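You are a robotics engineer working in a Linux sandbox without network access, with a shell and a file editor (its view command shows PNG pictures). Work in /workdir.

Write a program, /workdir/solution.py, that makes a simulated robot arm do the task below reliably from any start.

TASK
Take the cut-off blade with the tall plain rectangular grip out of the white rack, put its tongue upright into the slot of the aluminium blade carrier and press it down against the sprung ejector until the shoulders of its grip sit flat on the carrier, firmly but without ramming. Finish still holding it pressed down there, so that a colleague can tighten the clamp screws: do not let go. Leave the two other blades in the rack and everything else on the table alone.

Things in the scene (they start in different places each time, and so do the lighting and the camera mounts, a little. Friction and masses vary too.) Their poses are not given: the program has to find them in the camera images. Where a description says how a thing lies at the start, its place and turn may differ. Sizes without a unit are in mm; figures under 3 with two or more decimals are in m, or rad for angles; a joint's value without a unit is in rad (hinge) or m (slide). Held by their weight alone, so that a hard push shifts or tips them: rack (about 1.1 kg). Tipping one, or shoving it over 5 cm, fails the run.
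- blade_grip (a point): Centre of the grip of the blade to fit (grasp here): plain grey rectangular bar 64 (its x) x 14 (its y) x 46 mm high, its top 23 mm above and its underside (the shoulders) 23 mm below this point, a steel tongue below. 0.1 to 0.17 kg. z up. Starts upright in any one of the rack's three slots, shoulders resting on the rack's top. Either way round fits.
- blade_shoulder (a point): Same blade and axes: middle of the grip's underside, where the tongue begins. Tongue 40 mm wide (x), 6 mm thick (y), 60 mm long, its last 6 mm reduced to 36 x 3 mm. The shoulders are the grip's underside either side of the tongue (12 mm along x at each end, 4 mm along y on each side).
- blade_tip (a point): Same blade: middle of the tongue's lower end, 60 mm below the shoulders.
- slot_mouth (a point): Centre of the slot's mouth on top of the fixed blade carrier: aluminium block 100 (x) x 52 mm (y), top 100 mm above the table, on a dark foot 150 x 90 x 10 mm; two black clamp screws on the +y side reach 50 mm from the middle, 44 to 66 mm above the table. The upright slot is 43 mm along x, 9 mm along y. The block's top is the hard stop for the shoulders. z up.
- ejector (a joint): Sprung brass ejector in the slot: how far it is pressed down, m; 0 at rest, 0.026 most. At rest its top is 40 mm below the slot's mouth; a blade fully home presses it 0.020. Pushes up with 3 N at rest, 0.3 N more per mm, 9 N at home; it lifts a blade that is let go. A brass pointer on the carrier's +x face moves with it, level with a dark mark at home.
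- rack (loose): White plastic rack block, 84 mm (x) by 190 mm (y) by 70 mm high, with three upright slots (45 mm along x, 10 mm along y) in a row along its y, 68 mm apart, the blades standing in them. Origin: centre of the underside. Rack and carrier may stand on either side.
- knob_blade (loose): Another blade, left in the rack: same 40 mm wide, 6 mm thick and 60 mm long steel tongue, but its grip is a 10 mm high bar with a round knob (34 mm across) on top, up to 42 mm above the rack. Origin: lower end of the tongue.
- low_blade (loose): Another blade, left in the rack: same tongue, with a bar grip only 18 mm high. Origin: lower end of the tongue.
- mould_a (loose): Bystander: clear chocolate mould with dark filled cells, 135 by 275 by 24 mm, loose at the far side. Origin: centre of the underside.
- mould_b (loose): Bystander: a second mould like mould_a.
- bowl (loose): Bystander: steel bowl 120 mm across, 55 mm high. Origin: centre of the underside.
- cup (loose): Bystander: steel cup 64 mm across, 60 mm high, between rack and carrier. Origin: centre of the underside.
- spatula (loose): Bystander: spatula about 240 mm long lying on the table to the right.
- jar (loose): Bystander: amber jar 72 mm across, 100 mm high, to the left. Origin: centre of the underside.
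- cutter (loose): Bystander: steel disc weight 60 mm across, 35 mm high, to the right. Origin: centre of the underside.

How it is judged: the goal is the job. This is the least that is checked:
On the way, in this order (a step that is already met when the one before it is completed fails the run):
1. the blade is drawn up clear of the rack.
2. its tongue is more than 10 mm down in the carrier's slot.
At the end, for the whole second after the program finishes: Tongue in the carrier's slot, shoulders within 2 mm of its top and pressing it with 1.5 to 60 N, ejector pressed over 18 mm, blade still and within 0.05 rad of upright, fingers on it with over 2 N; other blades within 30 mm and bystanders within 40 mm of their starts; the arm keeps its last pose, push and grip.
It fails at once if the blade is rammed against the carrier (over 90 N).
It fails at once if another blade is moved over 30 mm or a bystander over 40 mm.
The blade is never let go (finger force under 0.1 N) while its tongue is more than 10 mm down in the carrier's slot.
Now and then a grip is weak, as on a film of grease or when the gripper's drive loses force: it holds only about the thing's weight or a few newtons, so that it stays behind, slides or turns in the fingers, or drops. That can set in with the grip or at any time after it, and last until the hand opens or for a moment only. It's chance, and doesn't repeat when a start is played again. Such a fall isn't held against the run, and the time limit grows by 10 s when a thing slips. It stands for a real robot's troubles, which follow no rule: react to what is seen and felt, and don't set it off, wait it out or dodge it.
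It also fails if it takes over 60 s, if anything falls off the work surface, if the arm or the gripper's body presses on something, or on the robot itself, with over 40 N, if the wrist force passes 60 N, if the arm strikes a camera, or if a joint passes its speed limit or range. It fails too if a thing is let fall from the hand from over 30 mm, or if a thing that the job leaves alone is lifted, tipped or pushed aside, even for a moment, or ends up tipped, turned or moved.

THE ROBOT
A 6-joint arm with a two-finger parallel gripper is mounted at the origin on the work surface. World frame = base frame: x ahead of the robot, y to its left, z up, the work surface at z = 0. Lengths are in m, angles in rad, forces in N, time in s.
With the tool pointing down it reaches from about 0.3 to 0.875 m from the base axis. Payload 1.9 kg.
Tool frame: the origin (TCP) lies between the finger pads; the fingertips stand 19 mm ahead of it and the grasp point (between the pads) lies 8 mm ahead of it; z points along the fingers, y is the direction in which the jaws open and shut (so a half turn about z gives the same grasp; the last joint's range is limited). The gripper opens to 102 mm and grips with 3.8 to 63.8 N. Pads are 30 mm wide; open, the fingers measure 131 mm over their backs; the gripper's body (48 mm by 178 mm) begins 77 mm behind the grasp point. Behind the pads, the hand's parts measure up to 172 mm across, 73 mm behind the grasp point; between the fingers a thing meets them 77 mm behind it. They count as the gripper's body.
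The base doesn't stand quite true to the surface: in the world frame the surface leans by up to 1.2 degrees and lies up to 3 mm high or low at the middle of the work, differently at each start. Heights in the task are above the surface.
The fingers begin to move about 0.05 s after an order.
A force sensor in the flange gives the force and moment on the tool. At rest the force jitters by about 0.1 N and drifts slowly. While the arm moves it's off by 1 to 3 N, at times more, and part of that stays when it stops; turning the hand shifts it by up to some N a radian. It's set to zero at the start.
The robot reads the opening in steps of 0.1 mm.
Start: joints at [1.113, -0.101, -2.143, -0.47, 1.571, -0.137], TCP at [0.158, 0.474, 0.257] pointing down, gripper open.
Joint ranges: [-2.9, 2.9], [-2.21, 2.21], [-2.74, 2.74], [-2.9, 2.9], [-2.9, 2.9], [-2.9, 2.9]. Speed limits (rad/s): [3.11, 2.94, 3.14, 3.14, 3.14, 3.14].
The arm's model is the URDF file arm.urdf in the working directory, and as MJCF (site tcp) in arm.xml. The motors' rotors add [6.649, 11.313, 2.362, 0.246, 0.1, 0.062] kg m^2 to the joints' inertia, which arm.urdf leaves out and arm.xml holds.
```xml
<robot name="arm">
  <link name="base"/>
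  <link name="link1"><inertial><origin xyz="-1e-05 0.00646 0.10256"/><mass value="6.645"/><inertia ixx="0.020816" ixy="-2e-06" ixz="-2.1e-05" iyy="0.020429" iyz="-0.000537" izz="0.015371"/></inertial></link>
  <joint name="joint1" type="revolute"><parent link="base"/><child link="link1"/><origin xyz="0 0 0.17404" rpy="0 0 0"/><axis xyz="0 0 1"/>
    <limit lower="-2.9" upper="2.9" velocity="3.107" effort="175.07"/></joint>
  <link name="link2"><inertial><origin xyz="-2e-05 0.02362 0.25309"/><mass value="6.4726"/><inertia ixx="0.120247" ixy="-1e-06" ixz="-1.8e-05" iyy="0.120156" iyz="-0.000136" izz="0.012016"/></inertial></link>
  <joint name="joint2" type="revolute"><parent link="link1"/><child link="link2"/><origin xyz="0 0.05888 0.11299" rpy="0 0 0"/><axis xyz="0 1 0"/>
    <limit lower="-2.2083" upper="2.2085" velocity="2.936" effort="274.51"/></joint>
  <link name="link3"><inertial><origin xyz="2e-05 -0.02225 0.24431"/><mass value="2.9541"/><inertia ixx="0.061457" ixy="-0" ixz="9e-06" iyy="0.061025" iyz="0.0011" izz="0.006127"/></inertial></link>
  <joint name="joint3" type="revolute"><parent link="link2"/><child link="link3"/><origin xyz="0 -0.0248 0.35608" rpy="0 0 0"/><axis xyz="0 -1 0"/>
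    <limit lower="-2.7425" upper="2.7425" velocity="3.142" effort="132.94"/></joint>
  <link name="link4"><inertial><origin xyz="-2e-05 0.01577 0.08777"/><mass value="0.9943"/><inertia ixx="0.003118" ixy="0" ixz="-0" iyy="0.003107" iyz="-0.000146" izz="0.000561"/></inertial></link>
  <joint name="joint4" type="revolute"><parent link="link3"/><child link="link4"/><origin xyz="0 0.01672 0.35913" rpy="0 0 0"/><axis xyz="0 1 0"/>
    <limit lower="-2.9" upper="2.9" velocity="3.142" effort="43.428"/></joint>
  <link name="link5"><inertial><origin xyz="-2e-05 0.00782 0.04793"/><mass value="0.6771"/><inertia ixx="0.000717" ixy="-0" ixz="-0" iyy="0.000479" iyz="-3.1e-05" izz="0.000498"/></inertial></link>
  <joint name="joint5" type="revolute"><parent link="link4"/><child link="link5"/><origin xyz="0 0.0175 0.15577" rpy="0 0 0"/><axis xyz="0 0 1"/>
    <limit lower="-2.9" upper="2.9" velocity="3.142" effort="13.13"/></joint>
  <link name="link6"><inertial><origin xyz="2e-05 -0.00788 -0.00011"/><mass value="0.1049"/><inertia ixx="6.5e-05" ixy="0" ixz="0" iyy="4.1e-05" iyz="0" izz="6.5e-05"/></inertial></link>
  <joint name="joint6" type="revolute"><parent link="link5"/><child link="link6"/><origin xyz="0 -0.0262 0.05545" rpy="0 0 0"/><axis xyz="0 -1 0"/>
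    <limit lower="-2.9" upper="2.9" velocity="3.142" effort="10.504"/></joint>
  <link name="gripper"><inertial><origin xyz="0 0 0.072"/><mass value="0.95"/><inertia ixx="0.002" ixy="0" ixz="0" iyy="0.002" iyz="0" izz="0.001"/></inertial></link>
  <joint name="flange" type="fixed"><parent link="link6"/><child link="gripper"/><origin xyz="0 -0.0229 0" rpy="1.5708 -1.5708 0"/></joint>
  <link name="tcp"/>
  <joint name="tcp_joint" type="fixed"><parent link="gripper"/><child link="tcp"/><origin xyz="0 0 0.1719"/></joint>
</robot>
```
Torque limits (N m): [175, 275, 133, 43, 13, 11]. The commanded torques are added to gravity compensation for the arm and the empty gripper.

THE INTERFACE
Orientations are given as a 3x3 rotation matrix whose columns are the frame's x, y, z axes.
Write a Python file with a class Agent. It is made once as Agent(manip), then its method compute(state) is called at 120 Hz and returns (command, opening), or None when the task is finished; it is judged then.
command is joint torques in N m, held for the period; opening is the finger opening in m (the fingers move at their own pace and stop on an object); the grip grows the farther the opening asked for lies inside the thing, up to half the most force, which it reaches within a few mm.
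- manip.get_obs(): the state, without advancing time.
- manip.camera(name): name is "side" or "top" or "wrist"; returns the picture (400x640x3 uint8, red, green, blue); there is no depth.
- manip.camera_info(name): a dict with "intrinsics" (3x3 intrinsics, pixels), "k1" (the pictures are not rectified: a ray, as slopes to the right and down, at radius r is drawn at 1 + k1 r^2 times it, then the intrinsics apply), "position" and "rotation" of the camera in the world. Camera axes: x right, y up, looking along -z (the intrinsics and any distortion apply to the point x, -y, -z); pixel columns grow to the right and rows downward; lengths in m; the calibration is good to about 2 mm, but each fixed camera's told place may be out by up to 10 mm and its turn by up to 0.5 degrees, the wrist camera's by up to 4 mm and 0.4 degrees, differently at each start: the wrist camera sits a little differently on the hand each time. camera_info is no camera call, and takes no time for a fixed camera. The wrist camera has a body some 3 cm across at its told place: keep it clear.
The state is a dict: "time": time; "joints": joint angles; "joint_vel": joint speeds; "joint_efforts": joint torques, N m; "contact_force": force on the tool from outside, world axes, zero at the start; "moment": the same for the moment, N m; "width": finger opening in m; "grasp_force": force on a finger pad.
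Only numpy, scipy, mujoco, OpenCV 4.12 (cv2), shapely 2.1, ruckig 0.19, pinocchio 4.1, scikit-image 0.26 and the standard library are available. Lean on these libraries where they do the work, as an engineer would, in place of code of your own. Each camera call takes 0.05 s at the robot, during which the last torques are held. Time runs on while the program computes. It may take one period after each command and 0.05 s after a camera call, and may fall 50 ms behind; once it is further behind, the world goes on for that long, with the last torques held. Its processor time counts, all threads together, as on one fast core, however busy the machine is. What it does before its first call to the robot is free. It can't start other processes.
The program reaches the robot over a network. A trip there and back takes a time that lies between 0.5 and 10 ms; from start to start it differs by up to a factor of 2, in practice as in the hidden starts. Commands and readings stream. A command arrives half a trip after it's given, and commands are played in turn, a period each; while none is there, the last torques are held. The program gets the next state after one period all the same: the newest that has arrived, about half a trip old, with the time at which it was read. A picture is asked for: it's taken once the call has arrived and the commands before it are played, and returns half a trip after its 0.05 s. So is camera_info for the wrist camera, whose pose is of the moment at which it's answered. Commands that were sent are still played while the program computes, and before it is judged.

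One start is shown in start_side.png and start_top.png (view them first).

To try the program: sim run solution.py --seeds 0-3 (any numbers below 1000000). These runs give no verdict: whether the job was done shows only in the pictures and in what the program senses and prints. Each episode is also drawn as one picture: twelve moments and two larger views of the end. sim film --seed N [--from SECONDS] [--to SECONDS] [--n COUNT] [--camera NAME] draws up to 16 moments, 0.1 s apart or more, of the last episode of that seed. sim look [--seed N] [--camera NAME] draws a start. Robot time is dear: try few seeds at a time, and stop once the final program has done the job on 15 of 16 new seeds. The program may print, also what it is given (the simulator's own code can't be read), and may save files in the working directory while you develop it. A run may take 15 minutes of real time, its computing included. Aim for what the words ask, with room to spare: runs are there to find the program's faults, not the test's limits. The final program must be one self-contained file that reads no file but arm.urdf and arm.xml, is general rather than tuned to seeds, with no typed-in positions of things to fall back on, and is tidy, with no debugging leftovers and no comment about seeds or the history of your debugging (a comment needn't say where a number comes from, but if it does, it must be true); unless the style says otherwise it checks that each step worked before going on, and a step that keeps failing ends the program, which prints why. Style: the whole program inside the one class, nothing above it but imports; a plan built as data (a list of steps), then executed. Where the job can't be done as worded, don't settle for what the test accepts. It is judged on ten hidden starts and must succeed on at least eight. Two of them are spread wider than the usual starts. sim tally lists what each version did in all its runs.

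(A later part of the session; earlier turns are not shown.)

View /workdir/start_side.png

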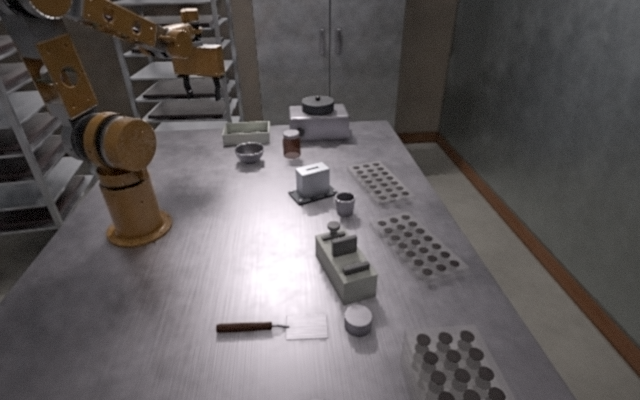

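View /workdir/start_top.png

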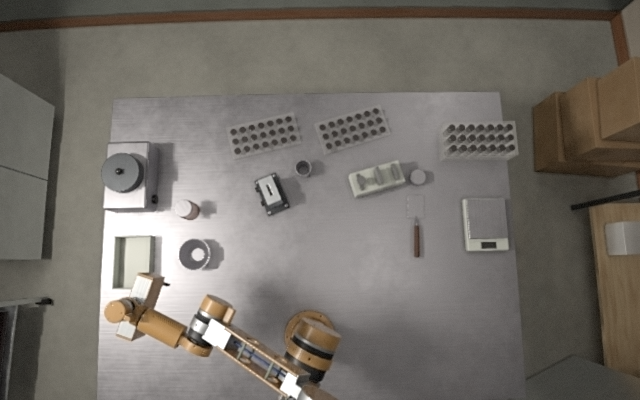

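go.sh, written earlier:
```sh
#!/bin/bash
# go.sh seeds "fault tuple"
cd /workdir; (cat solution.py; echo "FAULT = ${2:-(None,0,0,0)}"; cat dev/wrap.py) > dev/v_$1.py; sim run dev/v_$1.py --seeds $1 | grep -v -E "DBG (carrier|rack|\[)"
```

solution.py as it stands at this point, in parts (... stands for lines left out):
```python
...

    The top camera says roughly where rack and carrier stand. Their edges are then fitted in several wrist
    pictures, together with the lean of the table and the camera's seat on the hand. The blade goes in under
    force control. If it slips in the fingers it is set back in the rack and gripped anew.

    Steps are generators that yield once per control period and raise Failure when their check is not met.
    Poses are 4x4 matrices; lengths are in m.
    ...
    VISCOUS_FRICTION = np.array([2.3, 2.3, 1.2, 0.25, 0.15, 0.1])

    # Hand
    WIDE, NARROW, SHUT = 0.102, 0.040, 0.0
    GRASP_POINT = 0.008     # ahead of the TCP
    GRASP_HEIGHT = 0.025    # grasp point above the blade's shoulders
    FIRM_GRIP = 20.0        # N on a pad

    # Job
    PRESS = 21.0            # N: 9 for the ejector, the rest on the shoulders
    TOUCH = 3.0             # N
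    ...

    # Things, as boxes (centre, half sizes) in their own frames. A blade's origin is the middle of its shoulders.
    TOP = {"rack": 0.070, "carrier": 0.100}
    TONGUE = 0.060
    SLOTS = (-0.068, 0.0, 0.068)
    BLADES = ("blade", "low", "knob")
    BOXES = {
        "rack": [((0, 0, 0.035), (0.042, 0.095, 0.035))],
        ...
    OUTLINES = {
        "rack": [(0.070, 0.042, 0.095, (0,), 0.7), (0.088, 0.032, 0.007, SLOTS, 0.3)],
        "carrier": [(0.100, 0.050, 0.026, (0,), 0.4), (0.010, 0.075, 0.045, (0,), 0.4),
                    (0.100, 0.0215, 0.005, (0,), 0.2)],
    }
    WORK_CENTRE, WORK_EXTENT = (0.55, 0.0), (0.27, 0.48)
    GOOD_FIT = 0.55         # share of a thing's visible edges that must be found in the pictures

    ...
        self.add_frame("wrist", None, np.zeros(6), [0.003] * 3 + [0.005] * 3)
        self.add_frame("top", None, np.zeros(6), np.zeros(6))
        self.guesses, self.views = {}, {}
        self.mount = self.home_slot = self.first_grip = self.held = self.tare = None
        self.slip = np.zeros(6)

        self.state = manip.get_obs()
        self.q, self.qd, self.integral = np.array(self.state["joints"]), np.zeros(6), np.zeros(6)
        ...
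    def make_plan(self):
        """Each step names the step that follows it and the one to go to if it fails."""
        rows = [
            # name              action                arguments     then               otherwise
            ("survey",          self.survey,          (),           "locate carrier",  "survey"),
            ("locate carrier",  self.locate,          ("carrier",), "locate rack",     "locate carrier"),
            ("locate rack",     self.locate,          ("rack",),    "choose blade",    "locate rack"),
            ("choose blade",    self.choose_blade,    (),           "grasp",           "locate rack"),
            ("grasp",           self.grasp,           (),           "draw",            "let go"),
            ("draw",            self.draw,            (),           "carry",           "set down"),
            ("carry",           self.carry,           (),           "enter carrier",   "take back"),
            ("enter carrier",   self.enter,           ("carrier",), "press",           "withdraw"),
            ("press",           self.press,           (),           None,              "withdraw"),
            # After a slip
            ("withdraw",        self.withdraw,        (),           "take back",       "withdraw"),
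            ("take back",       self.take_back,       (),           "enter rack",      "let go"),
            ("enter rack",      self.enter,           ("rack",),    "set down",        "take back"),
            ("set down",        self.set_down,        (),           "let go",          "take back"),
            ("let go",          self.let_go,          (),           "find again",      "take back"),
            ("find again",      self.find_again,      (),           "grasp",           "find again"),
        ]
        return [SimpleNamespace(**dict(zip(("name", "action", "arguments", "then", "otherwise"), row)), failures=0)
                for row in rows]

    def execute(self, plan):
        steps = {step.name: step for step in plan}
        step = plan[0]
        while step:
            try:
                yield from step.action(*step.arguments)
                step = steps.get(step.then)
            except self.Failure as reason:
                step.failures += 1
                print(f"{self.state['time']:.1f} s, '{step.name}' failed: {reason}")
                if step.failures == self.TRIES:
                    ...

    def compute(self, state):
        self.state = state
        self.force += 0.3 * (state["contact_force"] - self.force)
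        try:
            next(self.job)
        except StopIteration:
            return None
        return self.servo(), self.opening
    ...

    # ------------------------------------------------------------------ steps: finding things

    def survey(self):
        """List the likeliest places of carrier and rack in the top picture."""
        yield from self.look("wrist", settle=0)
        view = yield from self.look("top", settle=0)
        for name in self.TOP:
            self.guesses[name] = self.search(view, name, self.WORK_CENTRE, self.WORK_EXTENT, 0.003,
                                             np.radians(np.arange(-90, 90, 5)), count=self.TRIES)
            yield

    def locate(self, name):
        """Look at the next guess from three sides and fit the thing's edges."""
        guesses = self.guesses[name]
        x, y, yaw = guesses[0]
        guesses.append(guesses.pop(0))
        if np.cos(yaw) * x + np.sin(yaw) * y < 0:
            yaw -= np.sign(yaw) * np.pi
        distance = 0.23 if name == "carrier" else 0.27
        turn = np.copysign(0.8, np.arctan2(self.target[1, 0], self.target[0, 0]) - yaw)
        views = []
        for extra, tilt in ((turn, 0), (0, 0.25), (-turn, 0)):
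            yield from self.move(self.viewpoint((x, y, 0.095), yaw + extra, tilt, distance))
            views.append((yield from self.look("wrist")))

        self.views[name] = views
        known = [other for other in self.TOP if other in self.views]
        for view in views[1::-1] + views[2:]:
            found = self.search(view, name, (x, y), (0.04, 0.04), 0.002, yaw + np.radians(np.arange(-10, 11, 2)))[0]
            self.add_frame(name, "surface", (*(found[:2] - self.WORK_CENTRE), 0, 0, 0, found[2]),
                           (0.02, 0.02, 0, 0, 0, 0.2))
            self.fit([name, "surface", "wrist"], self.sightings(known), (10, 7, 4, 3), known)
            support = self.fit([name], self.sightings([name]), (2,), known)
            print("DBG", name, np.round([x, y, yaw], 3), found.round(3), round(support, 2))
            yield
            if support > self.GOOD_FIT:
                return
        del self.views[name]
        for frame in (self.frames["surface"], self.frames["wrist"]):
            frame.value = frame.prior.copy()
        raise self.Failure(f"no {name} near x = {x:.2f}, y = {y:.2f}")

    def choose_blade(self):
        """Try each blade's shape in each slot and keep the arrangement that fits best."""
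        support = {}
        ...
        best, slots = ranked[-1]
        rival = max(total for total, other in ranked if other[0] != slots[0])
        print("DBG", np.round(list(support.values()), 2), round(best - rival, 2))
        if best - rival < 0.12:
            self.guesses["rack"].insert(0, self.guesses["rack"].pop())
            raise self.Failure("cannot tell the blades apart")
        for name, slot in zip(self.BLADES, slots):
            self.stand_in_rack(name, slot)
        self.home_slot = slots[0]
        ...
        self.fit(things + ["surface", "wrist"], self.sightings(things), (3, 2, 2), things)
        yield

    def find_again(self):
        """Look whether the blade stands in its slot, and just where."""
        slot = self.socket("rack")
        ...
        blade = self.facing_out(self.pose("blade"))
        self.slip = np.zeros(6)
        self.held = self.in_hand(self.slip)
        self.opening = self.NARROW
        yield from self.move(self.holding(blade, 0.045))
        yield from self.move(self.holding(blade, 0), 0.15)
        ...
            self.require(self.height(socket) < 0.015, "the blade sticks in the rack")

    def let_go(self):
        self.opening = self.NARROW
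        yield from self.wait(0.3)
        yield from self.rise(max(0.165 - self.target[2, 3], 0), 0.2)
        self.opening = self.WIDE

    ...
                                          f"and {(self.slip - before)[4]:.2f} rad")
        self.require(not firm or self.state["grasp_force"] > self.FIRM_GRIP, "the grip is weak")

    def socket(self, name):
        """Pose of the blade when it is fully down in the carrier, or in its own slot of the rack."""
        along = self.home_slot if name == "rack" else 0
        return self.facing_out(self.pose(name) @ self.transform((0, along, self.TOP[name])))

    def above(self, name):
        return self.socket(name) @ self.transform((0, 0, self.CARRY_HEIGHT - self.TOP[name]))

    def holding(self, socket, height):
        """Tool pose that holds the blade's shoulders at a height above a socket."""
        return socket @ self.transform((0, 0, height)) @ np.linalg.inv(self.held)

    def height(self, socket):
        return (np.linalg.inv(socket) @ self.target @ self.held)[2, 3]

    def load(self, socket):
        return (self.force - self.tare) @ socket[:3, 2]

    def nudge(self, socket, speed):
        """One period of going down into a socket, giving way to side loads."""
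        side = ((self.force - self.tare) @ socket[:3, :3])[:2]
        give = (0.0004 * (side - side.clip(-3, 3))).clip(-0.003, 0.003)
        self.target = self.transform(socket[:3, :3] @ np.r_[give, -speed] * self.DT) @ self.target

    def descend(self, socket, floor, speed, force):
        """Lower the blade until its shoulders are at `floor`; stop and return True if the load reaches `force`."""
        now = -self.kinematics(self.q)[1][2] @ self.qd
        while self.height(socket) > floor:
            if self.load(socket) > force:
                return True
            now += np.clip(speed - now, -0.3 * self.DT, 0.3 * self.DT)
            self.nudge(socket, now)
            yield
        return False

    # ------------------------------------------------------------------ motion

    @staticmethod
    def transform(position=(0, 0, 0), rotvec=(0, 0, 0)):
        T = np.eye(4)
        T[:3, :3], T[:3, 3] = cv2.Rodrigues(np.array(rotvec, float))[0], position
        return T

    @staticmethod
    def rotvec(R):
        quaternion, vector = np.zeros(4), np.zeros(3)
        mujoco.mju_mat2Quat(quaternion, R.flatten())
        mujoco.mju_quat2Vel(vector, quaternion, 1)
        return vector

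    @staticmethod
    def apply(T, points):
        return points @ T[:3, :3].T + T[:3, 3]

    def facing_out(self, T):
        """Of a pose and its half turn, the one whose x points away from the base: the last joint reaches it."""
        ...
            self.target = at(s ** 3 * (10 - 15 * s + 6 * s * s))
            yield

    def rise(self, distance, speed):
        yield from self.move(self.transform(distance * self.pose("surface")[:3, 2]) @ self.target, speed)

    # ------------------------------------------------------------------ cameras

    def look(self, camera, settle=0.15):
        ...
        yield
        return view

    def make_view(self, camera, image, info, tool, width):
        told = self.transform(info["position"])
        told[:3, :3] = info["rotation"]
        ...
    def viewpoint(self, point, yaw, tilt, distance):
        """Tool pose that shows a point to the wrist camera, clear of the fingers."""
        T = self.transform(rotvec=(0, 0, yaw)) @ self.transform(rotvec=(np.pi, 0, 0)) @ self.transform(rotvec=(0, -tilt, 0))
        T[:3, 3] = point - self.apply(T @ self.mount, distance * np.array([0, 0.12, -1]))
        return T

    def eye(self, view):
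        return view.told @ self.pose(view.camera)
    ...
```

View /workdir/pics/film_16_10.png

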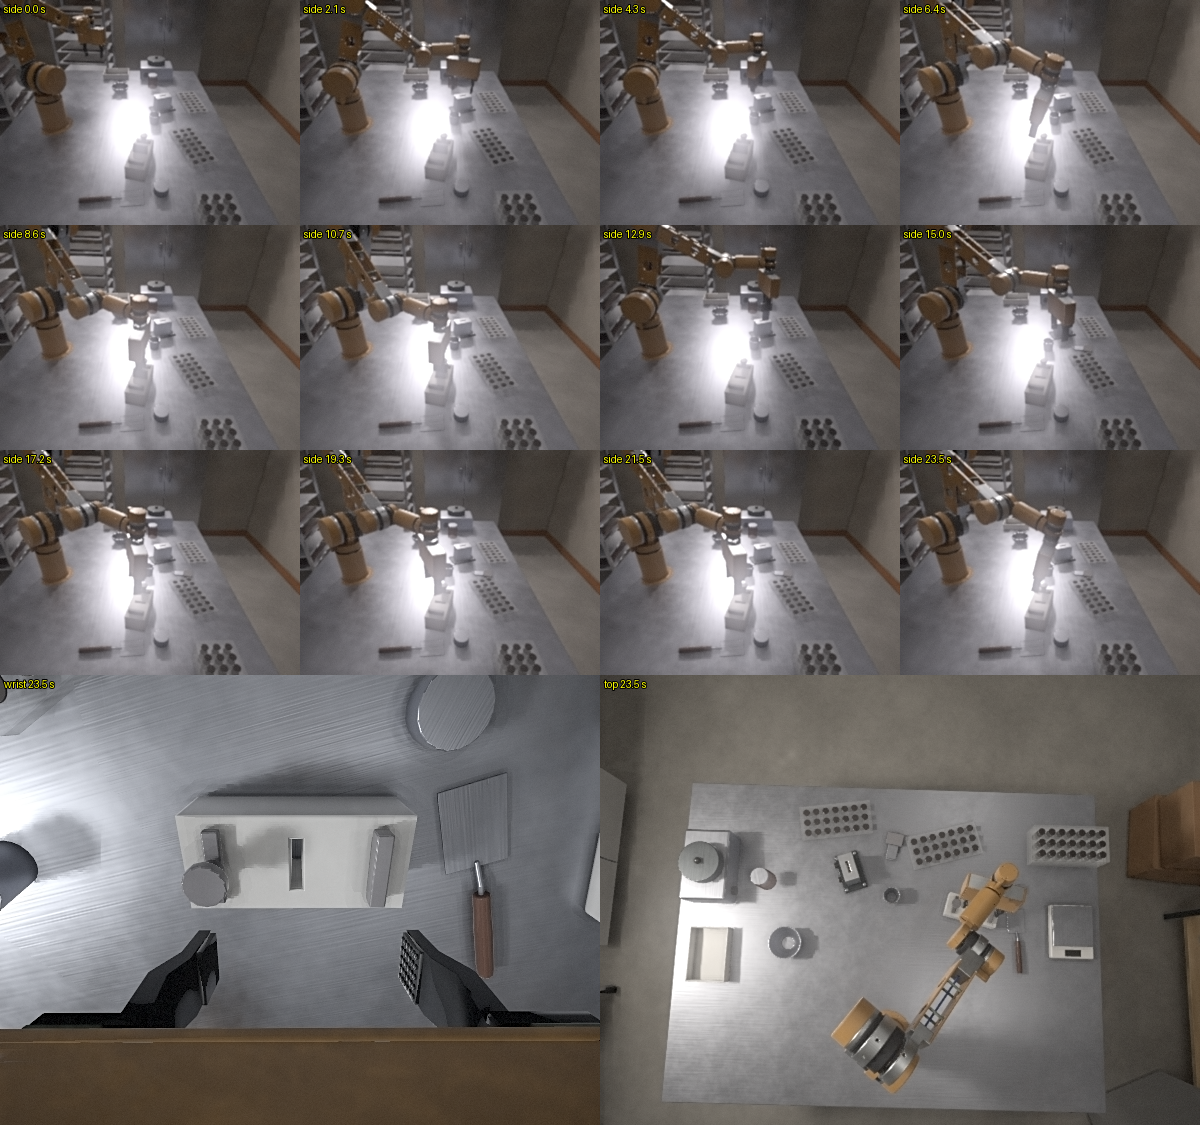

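```bash
cd /workdir; cp solution.py dev/sol_v2.py; python - <<'E'
s=open('solution.py').read()
def rep(a,b,cnt=1):
    global s
    assert s.count(a)>=1,a
    s=s.replace(a,b) if cnt==0 else s.replace(a,b,cnt)
def between(a,b,new):
    global s
    i=s.index(a); j=s.index(b,i); s=s[:i]+new+s[j:]

rep('''    force control. If it slips in the fingers it is set back in the rack and gripped anew.
''','''    force control. If it slips in the fingers it is set back in the rack and gripped anew; if it falls flat on
    the table it is taken by its two ends and stood up.
''')
rep('''    FIRM_GRIP = 20.0        # N on a pad
''','''    FIRM_GRIP = 20.0        # N on a pad
    ENDS, FACES = 0, 1      # the blade's axis along which the jaws close
''')
rep('''    TONGUE = 0.060
''','''    TONGUE = 0.060
    EJECTOR_LIFT = 0.020
''')
rep('''                    (0.100, 0.0215, 0.005, (0,), 0.2)],
''','''                    (0.100, 0.0215, 0.005, (0,), 0.2)],
        "fallen": [(0.014, 0.032, 0.023, (0.023,), 0.55), (0.008, 0.020, 0.029, (-0.029,), 0.45)],
''')
rep('''        self.mount = self.home_slot = self.first_grip = self.held = self.tare = None
        self.slip = np.zeros(6)
''','''        self.mount = self.overview = self.home_slot = self.tare = None
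        self.jaw_axis, self.slip = self.FACES, np.zeros(6)
        self.as_gripped = self.first_fit = self.last_held_at = None
''')
between('        rows = [','        return [SimpleNamespace(**','''        rows = [
            # name              action              arguments     then               otherwise
            ("survey",          self.survey,        (),           "locate carrier",  "survey"),
            ("locate carrier",  self.locate,        ("carrier",), "locate rack",     "locate carrier"),
            ("locate rack",     self.locate,        ("rack",),    "choose blade",    "locate rack"),
            ("choose blade",    self.choose_blade,  (),           "grasp",           "locate rack"),
            ("grasp",           self.grasp,         (),           "draw",            "let go"),
            ("draw",            self.draw,          (),           "carry",           "set down"),
            ("carry",           self.carry,         (),           "enter carrier",   "take back"),
            ("enter carrier",   self.enter,         ("carrier",), "press",           "withdraw"),
            ("press",           self.press,         (),           None,              "withdraw"),
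            # After a slip
            ("withdraw",        self.withdraw,      (),           "take back",       "withdraw"),
            ("take back",       self.take_back,     (),           "enter rack",      "let go"),
            ("enter rack",      self.enter,         ("rack",),    "set down",        "take back"),
            ("set down",        self.set_down,      (),           "let go",          "take back"),
            ("let go",          self.let_go,        (),           "look in rack",    "take back"),
            ("look in rack",    self.look_in,       ("rack",),    "grasp",           "look in carrier"),
            # After a fall
            ("look in carrier", self.look_in,       ("carrier",), "grasp there",     "scan table"),
            ("grasp there",     self.grasp,         (),           "press",           "withdraw"),
            ("scan table",      self.scan_table,    (),           "locate fallen",   "scan table"),
            ("locate fallen",   self.locate_fallen, (),           "pick up",         "locate fallen"),
            ("pick up",         self.grasp_fallen,  (0.0,),       "lay out",         "locate fallen"),
            ("lay out",         self.lay_out,       (),           "locate laid",     "let go"),
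            ("locate laid",     self.locate_fallen, (),           "grasp slanted",   "scan table"),
            ("grasp slanted",   self.grasp_fallen,  (np.pi / 4,), "stand up",        "locate laid"),
            ("stand up",        self.stand_up,      (),           "carry",           "let go"),
        ]
''')
rep('''        self.force += 0.3 * (state["contact_force"] - self.force)
''','''        self.force += 0.3 * (state["contact_force"] - self.force)
        if self.has_blade():
            self.last_held_at = self.target[:3, 3]
''')
between('    def survey(self):','    def choose_blade','''    def survey(self):
        """List the likeliest places of carrier and rack in the top picture."""
        yield from self.look("wrist", settle=0)
        self.overview = yield from self.look("top", settle=0)
        for name in self.TOP:
            self.guesses[name] = self.search(self.overview, name, self.WORK_CENTRE, self.WORK_EXTENT, 0.003,
                                             np.radians(np.arange(-90, 90, 5)), count=self.TRIES)
            yield

    def locate(self, name):
        """Look at the first guess from three sides and fit the thing's edges; drop the guess if they do not fit."""
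        self.require(self.guesses[name], f"no place left to look for the {name}")
        guess = self.guesses[name].pop(0)
        self.views.pop(name, None)
        views = yield from self.look_around((*guess[:2], 0.095), guess[2], 0.23 if name == "carrier" else 0.27)
        known = [other for other in self.TOP if other == name or other in self.views]
        for view in views:
            found = self.narrow_down(view, name, guess)
            sightings = self.sightings(set(known) - {name}) + [(view, name) for view in views]
            self.fit([name, "surface", "wrist"], sightings, (10, 7, 4, 3), known)
            support = self.fit([name], sightings[-len(views):], (2,), known)
            print("DBG", name, guess.round(3), found.round(3), round(support, 2))
            yield
            if support > self.GOOD_FIT:
                self.views[name] = views
                self.guesses[name].insert(0, found)
                return
            for frame in (self.frames["surface"], self.frames["wrist"]):
                frame.value = frame.prior.copy()
        raise self.Failure(f"no {name} near x = {guess[0]:.2f}, y = {guess[1]:.2f}")

    def narrow_down(self, view, name, guess):
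        """Improve a guess on a fine grid in a wrist picture, and stand the thing's frame there."""
        found = self.search(view, name, guess[:2], (0.08, 0.08), 0.002, guess[2] + np.radians(np.arange(-10, 11, 2)))[0]
        self.add_frame(name, "surface", (*(found[:2] - self.WORK_CENTRE), 0, 0, 0, found[2]), (0.02, 0.02, 0, 0, 0, 0.2))
        return found

''')
rep('''        if best - rival < 0.12:
            self.guesses["rack"].insert(0, self.guesses["rack"].pop())
            raise self.Failure("cannot tell the blades apart")
''','''        self.require(best - rival > 0.12, "cannot tell the blades apart")
''')
between('    def find_again(self):','    def socket(self, name):','''    def look_in(self, name):
        """See whether the blade, last held over the rack's or the carrier's slot, now stands in it."""
        slot = self.socket(name)
        self.require(self.last_held_at is None or np.linalg.norm((self.last_held_at - slot[:3, 3])[:2]) < 0.04,
                     f"the blade was not over the {name}")
        views = yield from self.look_around(slot[:3, 3], np.arctan2(slot[1, 0], slot[0, 0]), 0.29, count=2)
        if name == "rack":
            self.stand_in_rack("blade", self.home_slot)
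        else:
            self.add_frame("blade", name, (0, 0, self.TOP[name] + self.EJECTOR_LIFT, 0, 0, 0),
                           (0.002, 0.0015, 0.001, 0.03, 0.03, 0.03))
        things = [name, *self.BLADES]
        self.fit([name], [(view, name) for view in views], (8, 4, 2), things)
        support = self.fit(["blade"], [(view, "blade") for view in views], (5, 3, 2), things)
        print("DBG again", round(support, 2), self.frames["blade"].value.round(4))
        self.require(support > 0.45, f"the blade is not in the {name}")

    def scan_table(self):
        """From high above where the blade was lost, list the likeliest places where it lies."""
        x, y, _ = self.last_held_at
        yield from self.move(self.viewpoint((x, y, 0), np.arctan2(y, x), 0, 0.5))
        view = yield from self.look("wrist")
        self.guesses["fallen"] = self.search(view, "fallen", (x, y), (0.22, 0.25), 0.0025,
                                             np.radians(np.arange(0, 360, 6)), count=self.TRIES)
        print("DBG scan", np.round(self.guesses["fallen"], 3).tolist())
        yield

    def locate_fallen(self):
        self.require(self.guesses["fallen"], "no place left to look for the blade")
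        guess = self.guesses["fallen"].pop(0)
        views = yield from self.look_around((*guess[:2], 0.01), np.arctan2(guess[1], guess[0]), 0.30, count=2)
        sightings, things = [(view, "blade") for view in views], [*self.TOP, "blade"]
        for view in views:
            found = self.narrow_down(view, "fallen", guess)
            self.add_frame("blade", "fallen", (0, 0, 0.007, 0.04 - np.pi / 2, 0, 0), (0, 0, 0.001, 0.05, 0, 0))
            support = self.fit(["fallen", "blade"], sightings, (5, 3, 2, 2), things)
            print("DBG fallen", guess.round(3), found.round(3), round(support, 2), self.frames["blade"].value.round(4))
            yield
            if support > 0.45:
                self.guesses["fallen"].insert(0, found)
                return
        raise self.Failure(f"no blade lying flat near x = {guess[0]:.2f}, y = {guess[1]:.2f}")

    # ------------------------------------------------------------------ steps: from rack to carrier

    def grasp(self):
        """Take the standing blade by the broad faces of its grip."""
        blade = self.facing_out(self.pose("blade"))
        tool = blade @ self.transform((0, 0, self.GRASP_HEIGHT + self.GRASP_POINT), (np.pi, 0, 0))
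        self.opening = self.NARROW
        yield from self.move(self.raised(tool, 0.045))
        yield from self.move(tool, 0.15)
        yield from self.close_on(blade, self.FACES)
        view = yield from self.look("wrist", settle=0)
        self.first_fit, support = self.fit_slip(view, np.zeros(6), 0.002, 0.001, 0.005)
        print("DBG grip", (self.first_fit * 1e3).round(1), round(support, 2))

    def draw(self):
        """Lift the blade part of the way, so that the slot still catches it if it does not follow."""
        yield from self.move(self.raised(self.target, 0.035), 0.1)
        yield from self.check_grip()

    def carry(self):
        yield from self.travel("carrier", 0.2, 0.35)
        yield from self.check_grip()

    def enter(self, name):
        """Bring the tongue into a slot, trying a little to each side if it lands on the rim."""
        clear = self.TONGUE + (0.006 if name == "carrier" else 0.010)
        for shift in ((0, 0), (1, 0), (-1, 0), (0, 1), (0, -1), (1, 1), (-1, 1), (1, -1), (-1, -1), (2, 0), (-2, 0)):
            socket = self.socket(name) @ self.transform((0.002 * shift[0], 0.002 * shift[1], 0))
            yield from self.move(self.holding(socket, clear), 0.2)
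            yield from self.zero_force()
            landed = yield from self.descend(self.depth_to(socket, self.ENTERED), 0.018, self.TOUCH)
            print("DBG enter", name, shift, landed, round(self.depth_to(socket, 0), 4), (self.force - self.tare).round(1))
            if landed:
                yield from self.move(self.holding(socket, clear), 0.1)
            yield from self.check_grip(firm=name == "carrier")
            if not landed:
                return
        raise self.Failure(f"the tongue does not find the {name}'s slot")

    def press(self):
        """Push the ejector down until the shoulders meet the carrier, and settle on the holding force."""
        socket = self.socket("carrier")
        for height, speed in ((0.008, 0.045), (-0.003, 0.009), (-0.007, 0.009)):
            if (yield from self.descend(self.depth_to(socket, height), speed, 0.75 * self.PRESS)):
                break
            self.require_grip()
            self.require(height > 0 or self.load() > 6, "the ejector pushes the blade through the fingers")
        yield from self.hold_down(socket, 0.4)
        slip = yield from self.measure_slip(settle=0)
        self.require(abs(slip[3 + self.jaw_axis]) < 0.06, "the blade has turned in the fingers")
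        yield from self.hold_down(socket, 0.4)
        gap = self.depth_to(socket, 0)
        print("DBG press", round(gap * 1e3, 1), (self.force - self.tare).round(1))
        self.require_grip()
        self.require(abs(self.load() - self.PRESS) < 5, "the pressing force does not hold")
        self.require(gap < 0.007, f"the blade sticks {gap * 1000:.0f} mm above home")

    def hold_down(self, socket, seconds):
        for _ in range(round(seconds / self.DT)):
            shoulders = np.linalg.inv(socket) @ self.target @ self.as_gripped
            self.require(shoulders[2, 3] > -0.009, "the blade does not come to a stop")
            self.nudge(np.clip(0.0006 * (self.PRESS - self.load()), -0.008, 0.008))
            yield

    # ------------------------------------------------------------------ steps: after a slip

    def withdraw(self):
        """Draw the blade out of the carrier in short stages, never so far that the fingers slide off it."""
        socket = self.socket("carrier")
        if self.has_blade() and self.slip[2] < -0.015 and self.depth_to(socket, self.TONGUE) < 0:
            yield from self.descend(-self.slip[2], 0.02, 3 * self.TOUCH)
        yield from self.measure_slip()
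        while self.has_blade() and self.depth_to(socket, self.TONGUE + 0.003) < 0:
            self.require(self.slip[2] > -0.020, "the blade stays behind in the carrier")
            yield from self.move(self.raised(self.target, 0.026 + min(self.slip[2], 0)), 0.04)
            yield from self.measure_slip()

    def take_back(self):
        self.require_grip(firm=False)
        yield from self.travel("rack", 0.08, 0.25)
        yield from self.measure_slip()
        self.require_grip(firm=False)

    def set_down(self):
        """Lower the blade in the rack's slot until its shoulders rest."""
        socket = self.socket("rack")
        yield from self.zero_force()
        for height, speed in ((0.008, 0.04), (-0.004, 0.012)):
            if not self.has_blade() or (yield from self.descend(self.depth_to(socket, height), speed, 2 * self.TOUCH)):
                break
        print("DBG set", round(self.depth_to(socket, 0), 4), (self.force - self.tare).round(1))

    def let_go(self):
        self.require(not self.has_blade() or self.depth_to(self.socket("rack"), 0.015) < 0,
                     "the blade is not down in the rack")
        yield from self.release()

    # ------------------------------------------------------------------ steps: after a fall

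    def grasp_fallen(self, slant):
        """Take the lying blade by the two ends of its grip, the hand leaning away from the tongue by `slant`."""
        lying = self.pose("fallen")
        tool = (lying @ self.transform((0, self.GRASP_HEIGHT, 0), (-slant, 0, 0))
                @ self.transform(rotvec=(0, 0, -np.pi / 2)) @ self.transform((0, 0, self.GRASP_POINT), (np.pi, 0, 0)))
        tool = self.raised(tool if slant else self.facing_out(tool), 0.011 * np.cos(slant) + 0.015 * np.sin(slant))
        self.opening = 0.084
        yield from self.move(self.raised(tool, 0.125))
        yield from self.zero_force()
        try:
            blocked = yield from self.descend(0.118, 0.05, 2 * self.TOUCH)
            self.require(not blocked, "something is in the hand's way")
            yield from self.descend(0.012, 0.01, self.TOUCH)
            yield from self.move(self.raised(self.target, 0.0015))
            print("DBG table", (np.linalg.inv(lying) @ self.target)[2, 3] - (np.linalg.inv(lying) @ tool)[2, 3])
            yield from self.close_on(self.facing_out(self.pose("blade")), self.ENDS)
        except self.Failure:
            yield from self.release()
            raise

    def lay_out(self):
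        """Lay the blade in a clear place, its tongue across the arm's reach, where the hand can lean over it."""
        start = self.pose("fallen")
        lying_in_hand = np.linalg.inv(self.target) @ start
        x, y = self.clear_place()
        yaw = np.arctan2(y, x) + (0 if start[:2, 0] @ start[:2, 3] > 0 else np.pi)
        goal = self.pose("surface") @ self.transform((*np.subtract((x, y), self.WORK_CENTRE), 0), (0, 0, yaw))
        tool = goal @ np.linalg.inv(lying_in_hand)
        yield from self.move(self.raised(self.target, 0.14), 0.2)
        yield from self.move(self.raised(tool, 0.14), 0.35)
        yield from self.move(self.raised(tool, 0.015), 0.2)
        self.require_grip(firm=False)
        yield from self.zero_force()
        yield from self.descend(0.018, 0.02, self.TOUCH)
        yield from self.release()
        self.guesses["fallen"] = [np.array([x, y, yaw])]

    def clear_place(self):
        """The place within easy reach that has the fewest edges round it in the top picture."""
        X, Y = np.meshgrid(np.arange(0.2, 0.8, 0.004), np.arange(-0.5, 0.5, 0.004))
        clutter = cv2.GaussianBlur(np.hypot(*self.edge_directions(self.overview, X, Y, 0.03)) ** 2, (0, 0), 15)
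        clutter[(np.abs(np.hypot(X, Y) - 0.48) > 0.11) | (np.abs(Y) > 0.6 * X)] = np.inf
        return X.flat[clutter.argmin()], Y.flat[clutter.argmin()]

    def stand_up(self):
        """Lift the blade, turn it upright and see just how it sits in the fingers."""
        yield from self.move(self.raised(self.target, self.CARRY_HEIGHT - 0.02), 0.2)
        blade = self.target @ self.as_gripped
        upright = self.transform((*blade[:2, 3], self.CARRY_HEIGHT), (0, 0, np.arctan2(blade[1, 0], blade[0, 0])))
        yield from self.move(self.holding(upright, 0))
        view = yield from self.look("wrist")
        self.require_grip(firm=False)
        correction, support = self.fit_slip(view, np.zeros(6), 0.001, 0.002, 0.04)
        print("DBG stand", (correction * 1e3).round(1), round(support, 2))
        self.as_gripped, self.first_fit = self.in_hand(correction), np.zeros(6)

    # ------------------------------------------------------------------ the blade in the hand

    def close_on(self, blade, jaw_axis):
        yield from self.zero_force()
        self.jaw_axis, self.slip = jaw_axis, np.zeros(6)
        self.as_gripped = np.linalg.inv(self.target) @ blade
        self.opening = self.SHUT
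        yield from self.wait(0.35)
        self.require_grip()

    def release(self):
        self.opening = self.NARROW if self.jaw_axis == self.FACES else 0.084
        yield from self.wait(0.25)
        yield from self.move(self.raised(self.target, max(0.165 - self.target[2, 3], 0)), 0.25)
        self.opening = self.WIDE

    def has_blade(self):
        size = 2 * self.BOXES["blade"][0][1][self.jaw_axis]
        return self.opening == self.SHUT and abs(self.state["width"] - size) < 0.004

    def require_grip(self, firm=True):
        self.require(self.has_blade(), "the blade is not in the hand")
        self.require(not firm or self.state["grasp_force"] > self.FIRM_GRIP, "the grip is weak")

    def in_hand(self, slip):
        """The blade's pose in the tool frame after a slip: a shift and a turn about the grasp point, in its own axes."""
        pivot = self.transform((0, 0, self.GRASP_HEIGHT))
        return self.as_gripped @ pivot @ self.transform(slip[:3], slip[3:]) @ np.linalg.inv(pivot)

    def fit_slip(self, view, start, sideways, lengthways, turn):
        """Fit the held blade in a wrist picture; it can shift and turn only in the plane of the pads."""
        spread = np.zeros(6)
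        spread[[self.jaw_axis, 1 - self.jaw_axis, 2, 3 + self.jaw_axis]] = 0.0005, sideways, lengthways, turn
        pivot = self.as_gripped @ self.transform((0, 0, self.GRASP_HEIGHT))
        self.add_frame("pivot", "tool", (*pivot[:3, 3], *self.rotvec(pivot[:3, :3])), np.zeros(6))
        self.add_frame("slip", "pivot", start, spread)
        self.add_frame("blade", "slip", (0, 0, -self.GRASP_HEIGHT, 0, 0, 0), np.zeros(6))
        support = self.fit(["slip"], [(view, "blade")], (4, 3, 2), ["blade"])
        return self.frames["slip"].value, support

    def measure_slip(self, settle=0.12):
        """See how the blade has moved in the fingers since they closed. Small changes count as noise."""
        view = yield from self.look("wrist", settle)
        if not self.has_blade():
            return self.slip
        doubt = (0.0007, 0.008, 0.08)
        best, support = self.fit_slip(view, self.first_fit + self.slip, *doubt)
        if support < 0.75 or self.differs(best - self.first_fit):
            support += 0.06
            for slide, turn in itertools.product(np.arange(-0.030, 0.025, 0.006), (0, -0.12, 0.12)):
                yield
                start = self.first_fit.copy()
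                start[[2, 3 + self.jaw_axis]] += slide, turn
                other, rival = self.fit_slip(view, start, *doubt)
                if rival - 0.3 * abs(turn) > support:
                    best, support = other, rival - 0.3 * abs(turn)
        slip = best - self.first_fit
        slip[self.jaw_axis] = 0
        print("DBG slip %.1f" % self.state["time"], (slip * 1e3).round(1), round(support, 2), round(self.state["grasp_force"], 1))
        if self.differs(slip):
            self.slip = slip
        return slip

    def differs(self, slip):
        return (np.abs(slip - self.slip) > (0.002, 0.002, 0.0045, 0.06, 0.06, 0.06)).any()

    def check_grip(self, firm=True):
        before = self.slip
        yield from self.measure_slip()
        self.require_grip(firm)
        change = self.slip - before
        self.require(not change.any(), f"the blade has slipped by {np.linalg.norm(change[:3]) * 1000:.0f} mm "
                                       f"and {np.linalg.norm(change[3:]):.2f} rad")

''')
between('    def above(self, name):','    # ------------------------------------------------------------------ motion','''    def holding(self, socket, height):
        """Tool pose that holds the blade's shoulders at a height above a socket."""
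        return socket @ self.transform((0, 0, height)) @ np.linalg.inv(self.in_hand(self.slip))

    def depth_to(self, socket, height):
        """How far the hand has to go down to bring the blade's shoulders to a height above a socket."""
        return (np.linalg.inv(socket) @ self.target @ self.in_hand(self.slip))[2, 3] - height

    def travel(self, name, lift_speed, speed):
        """Go straight up to carrying height, then over to above the rack's or the carrier's slot."""
        table = self.pose("surface")
        lift = self.CARRY_HEIGHT - (np.linalg.inv(table) @ self.target @ self.as_gripped)[2, 3]
        if lift > 0.005:
            yield from self.move(self.raised(self.target, lift), lift_speed)
        above = self.raised(self.socket(name), self.CARRY_HEIGHT - self.TOP[name])
        yield from self.move(above @ np.linalg.inv(self.as_gripped), speed)

    # ------------------------------------------------------------------ touch

    def zero_force(self):
        yield from self.wait(0.12)
        self.tare = self.force.copy()

    def load(self):
        return (self.force - self.tare) @ self.pose("surface")[:3, 2]

    def nudge(self, speed):
        """One period of going down, giving way to side loads."""
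        axes = self.pose("surface")[:3, :3]
        side = ((self.force - self.tare) @ axes)[:2]
        give = (0.0004 * (side - side.clip(-3, 3))).clip(-0.003, 0.003)
        self.target = self.transform(axes @ np.r_[give, -speed] * self.DT) @ self.target

    def descend(self, distance, speed, force):
        """Go down by `distance`; stop and return True if the load reaches `force` first."""
        now = -self.kinematics(self.q)[1][2] @ self.qd
        while distance > 0:
            if self.load() > force:
                return True
            now += np.clip(speed - now, -0.4 * self.DT, 0.4 * self.DT)
            distance -= now * self.DT
            self.nudge(now)
            yield
        return False

''')
between('    def rise(self','    # ------------------------------------------------------------------ cameras','''    def raised(self, T, distance):
        return self.transform(distance * self.pose("surface")[:3, 2]) @ T

''')
rep('''    def make_view(self''','''    def look_around(self, point, yaw, distance, count=3):
        """Wrist pictures of a point from up to three sides; the differing turns reveal the camera's seat."""
        if np.cos(yaw) * point[0] + np.sin(yaw) * point[1] < 0:
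            yaw -= np.sign(yaw) * np.pi
        turn = np.copysign(0.8, np.arctan2(self.target[1, 0], self.target[0, 0]) - yaw)
        views = []
        for extra, tilt in ((turn, 0), (0, 0.25), (-turn, 0))[:count]:
            yield from self.move(self.viewpoint(point, yaw + extra, tilt, distance))
            views.append((yield from self.look("wrist")))
        return views

    def make_view(self''')
rep('''distance * np.array([0, 0.12, -1]))
''','''distance * np.array([0, 0.12, -1]))
        T[2, 3] = max(T[2, 3], self.HOVER)
''')
rep('max(0.165 - self.target','max(self.HOVER - self.target')
rep('''    ENTERED =''','''    HOVER = 0.165           # TCP height at which the empty hand clears everything
    ENTERED =''')
rep('WIDE, NARROW, SHUT = 0.102, 0.040, 0.0','WIDE, SHUT = 0.102, 0.0')
rep('''    ENDS, FACES = 0, 1      # the blade's axis along which the jaws close
''','''    ENDS, FACES = 0, 1      # the blade's axis along which the jaws close
    AJAR = (0.084, 0.040)   # opening that passes the blade's ends, and its faces
''')
rep('self.NARROW if self.jaw_axis == self.FACES else 0.084','self.AJAR[self.jaw_axis]')
rep('self.opening = self.NARROW','self.opening = self.AJAR[self.FACES]')
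rep('self.opening = 0.084','self.opening = self.AJAR[self.ENDS]')
open('solution.py','w').write(s)
E
dev/go.sh 11 '("carry",1.7,0.4,0.018)'
```

```text
seed 11: ran (47.43 s, 0.67 s of it while the program computed)
  peaks (forces smoothed over 0.04 s; joint_speed as a share of its limit): {'wrist_N': 26.62, 'joint_speed': 0.69}
  printed:
      > 0.0 survey
      > 0.4 locate carrier
      > 3.6 locate rack
      > 7.2 choose blade
      > 7.5 grasp
    DBG grip [-1.2  0.1  0.1  0.  -0.1  0. ] 0.8
      > 9.4 draw
    DBG slip 10.4 [  0.1   0.   -1.    0.  -15.3   0. ] 0.8 31.9
      > 10.4 carry
    12.9 s, 'carry' failed: the blade is not in the hand
      > 12.9 take back
    12.9 s, 'take back' failed: the blade is not in the hand
      > 12.9 let go
      > 13.5 look in rack
    13.5 s, 'look in rack' failed: the blade was not over the rack
      > 13.5 look in carrier
    DBG again 0.29 [-1.800e-03 -3.000e-04  1.199e-01 -1.000e-04 -8.000e-03 -3.780e-02]
    15.3 s, 'look in carrier' failed: the blade is not in the carrier
      > 15.3 scan table
    DBG scan [[0.402, 0.166, 3.875], [0.467, 0.341, 2.723], [0.485, 0.399, 5.969], [0.235, 0.411, 1.152]]
      > 16.5 locate fallen
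    DBG fallen [0.402 0.166 3.875] [0.4   0.168 3.875] 0.75 [ 0.      0.      0.0069 -1.5386  0.      0.    ]
      > 18.5 pick up
    DBG table 0.0016659109305523188
      > 23.3 lay out
      > 28.8 locate laid
    DBG fallen [ 0.52  -0.276  2.654] [ 0.52  -0.274  2.654] 0.78 [ 0.      0.      0.0066 -1.5     0.      0.    ]
      > 30.7 grasp slanted
    DBG table 0.0021666576766521464
      > 36.5 stand up
    DBG stand [-0.2 -0.   1.2 12.6  0.   0. ] 0.69
      > 39.2 carry
    DBG slip 41.3 [ 0.   0.1 -0.   4.3  0.   0. ] 0.81 31.9
      > 41.3 enter carrier
    DBG enter carrier (0, 0) False 0.0459 [-0.9  0.   0.4]
    DBG slip 43.4 [  0.    0.2   0.  -10.8   0.    0. ] 0.76 31.9
      > 43.4 press
    DBG slip 45.7 [ 0.   0.1  0.9 32.5  0.   0. ] 0.47 31.9
    DBG press 0.5 [-2.   2.5 20.9]
    46.1 s, done: the blade is home and held down.
    /workdir/dev/r_254526.pkl
seed 11 drawn, picture: /workdir/pics/film_17_11.png
1 run
```

View /workdir/pics/film_17_11.png

```bash
cd /workdir; cat > dev/show.py <<'E'
import pickle,numpy as np,cv2,sys
sys.path.insert(0,'.')
from solution import Agent
class M:
    def get_obs(s): return dict(joints=np.array([1.113, -0.101, -2.143, -0.47, 1.571, -0.137]),time=0)
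A=Agent(M())
d=pickle.load(open(f'dev/r_{sys.argv[1]}.pkl','rb'))
ims=[]
for v in d['views'][int(sys.argv[2]):][:12]:
    im=v['image'][...,::-1].copy(); cv2.putText(im,'%.1f'%v['t'],(10,30),0,1,(0,255,255),2); ims.append(im)
while len(ims)%3: ims.append(ims[0]*0)
cv2.imwrite('dev/m.png',np.vstack([np.hstack(ims[i:i+3]) for i in range(0,len(ims),3)]))
E
python dev/show.py 254526 12
```

View /workdir/dev/m.png

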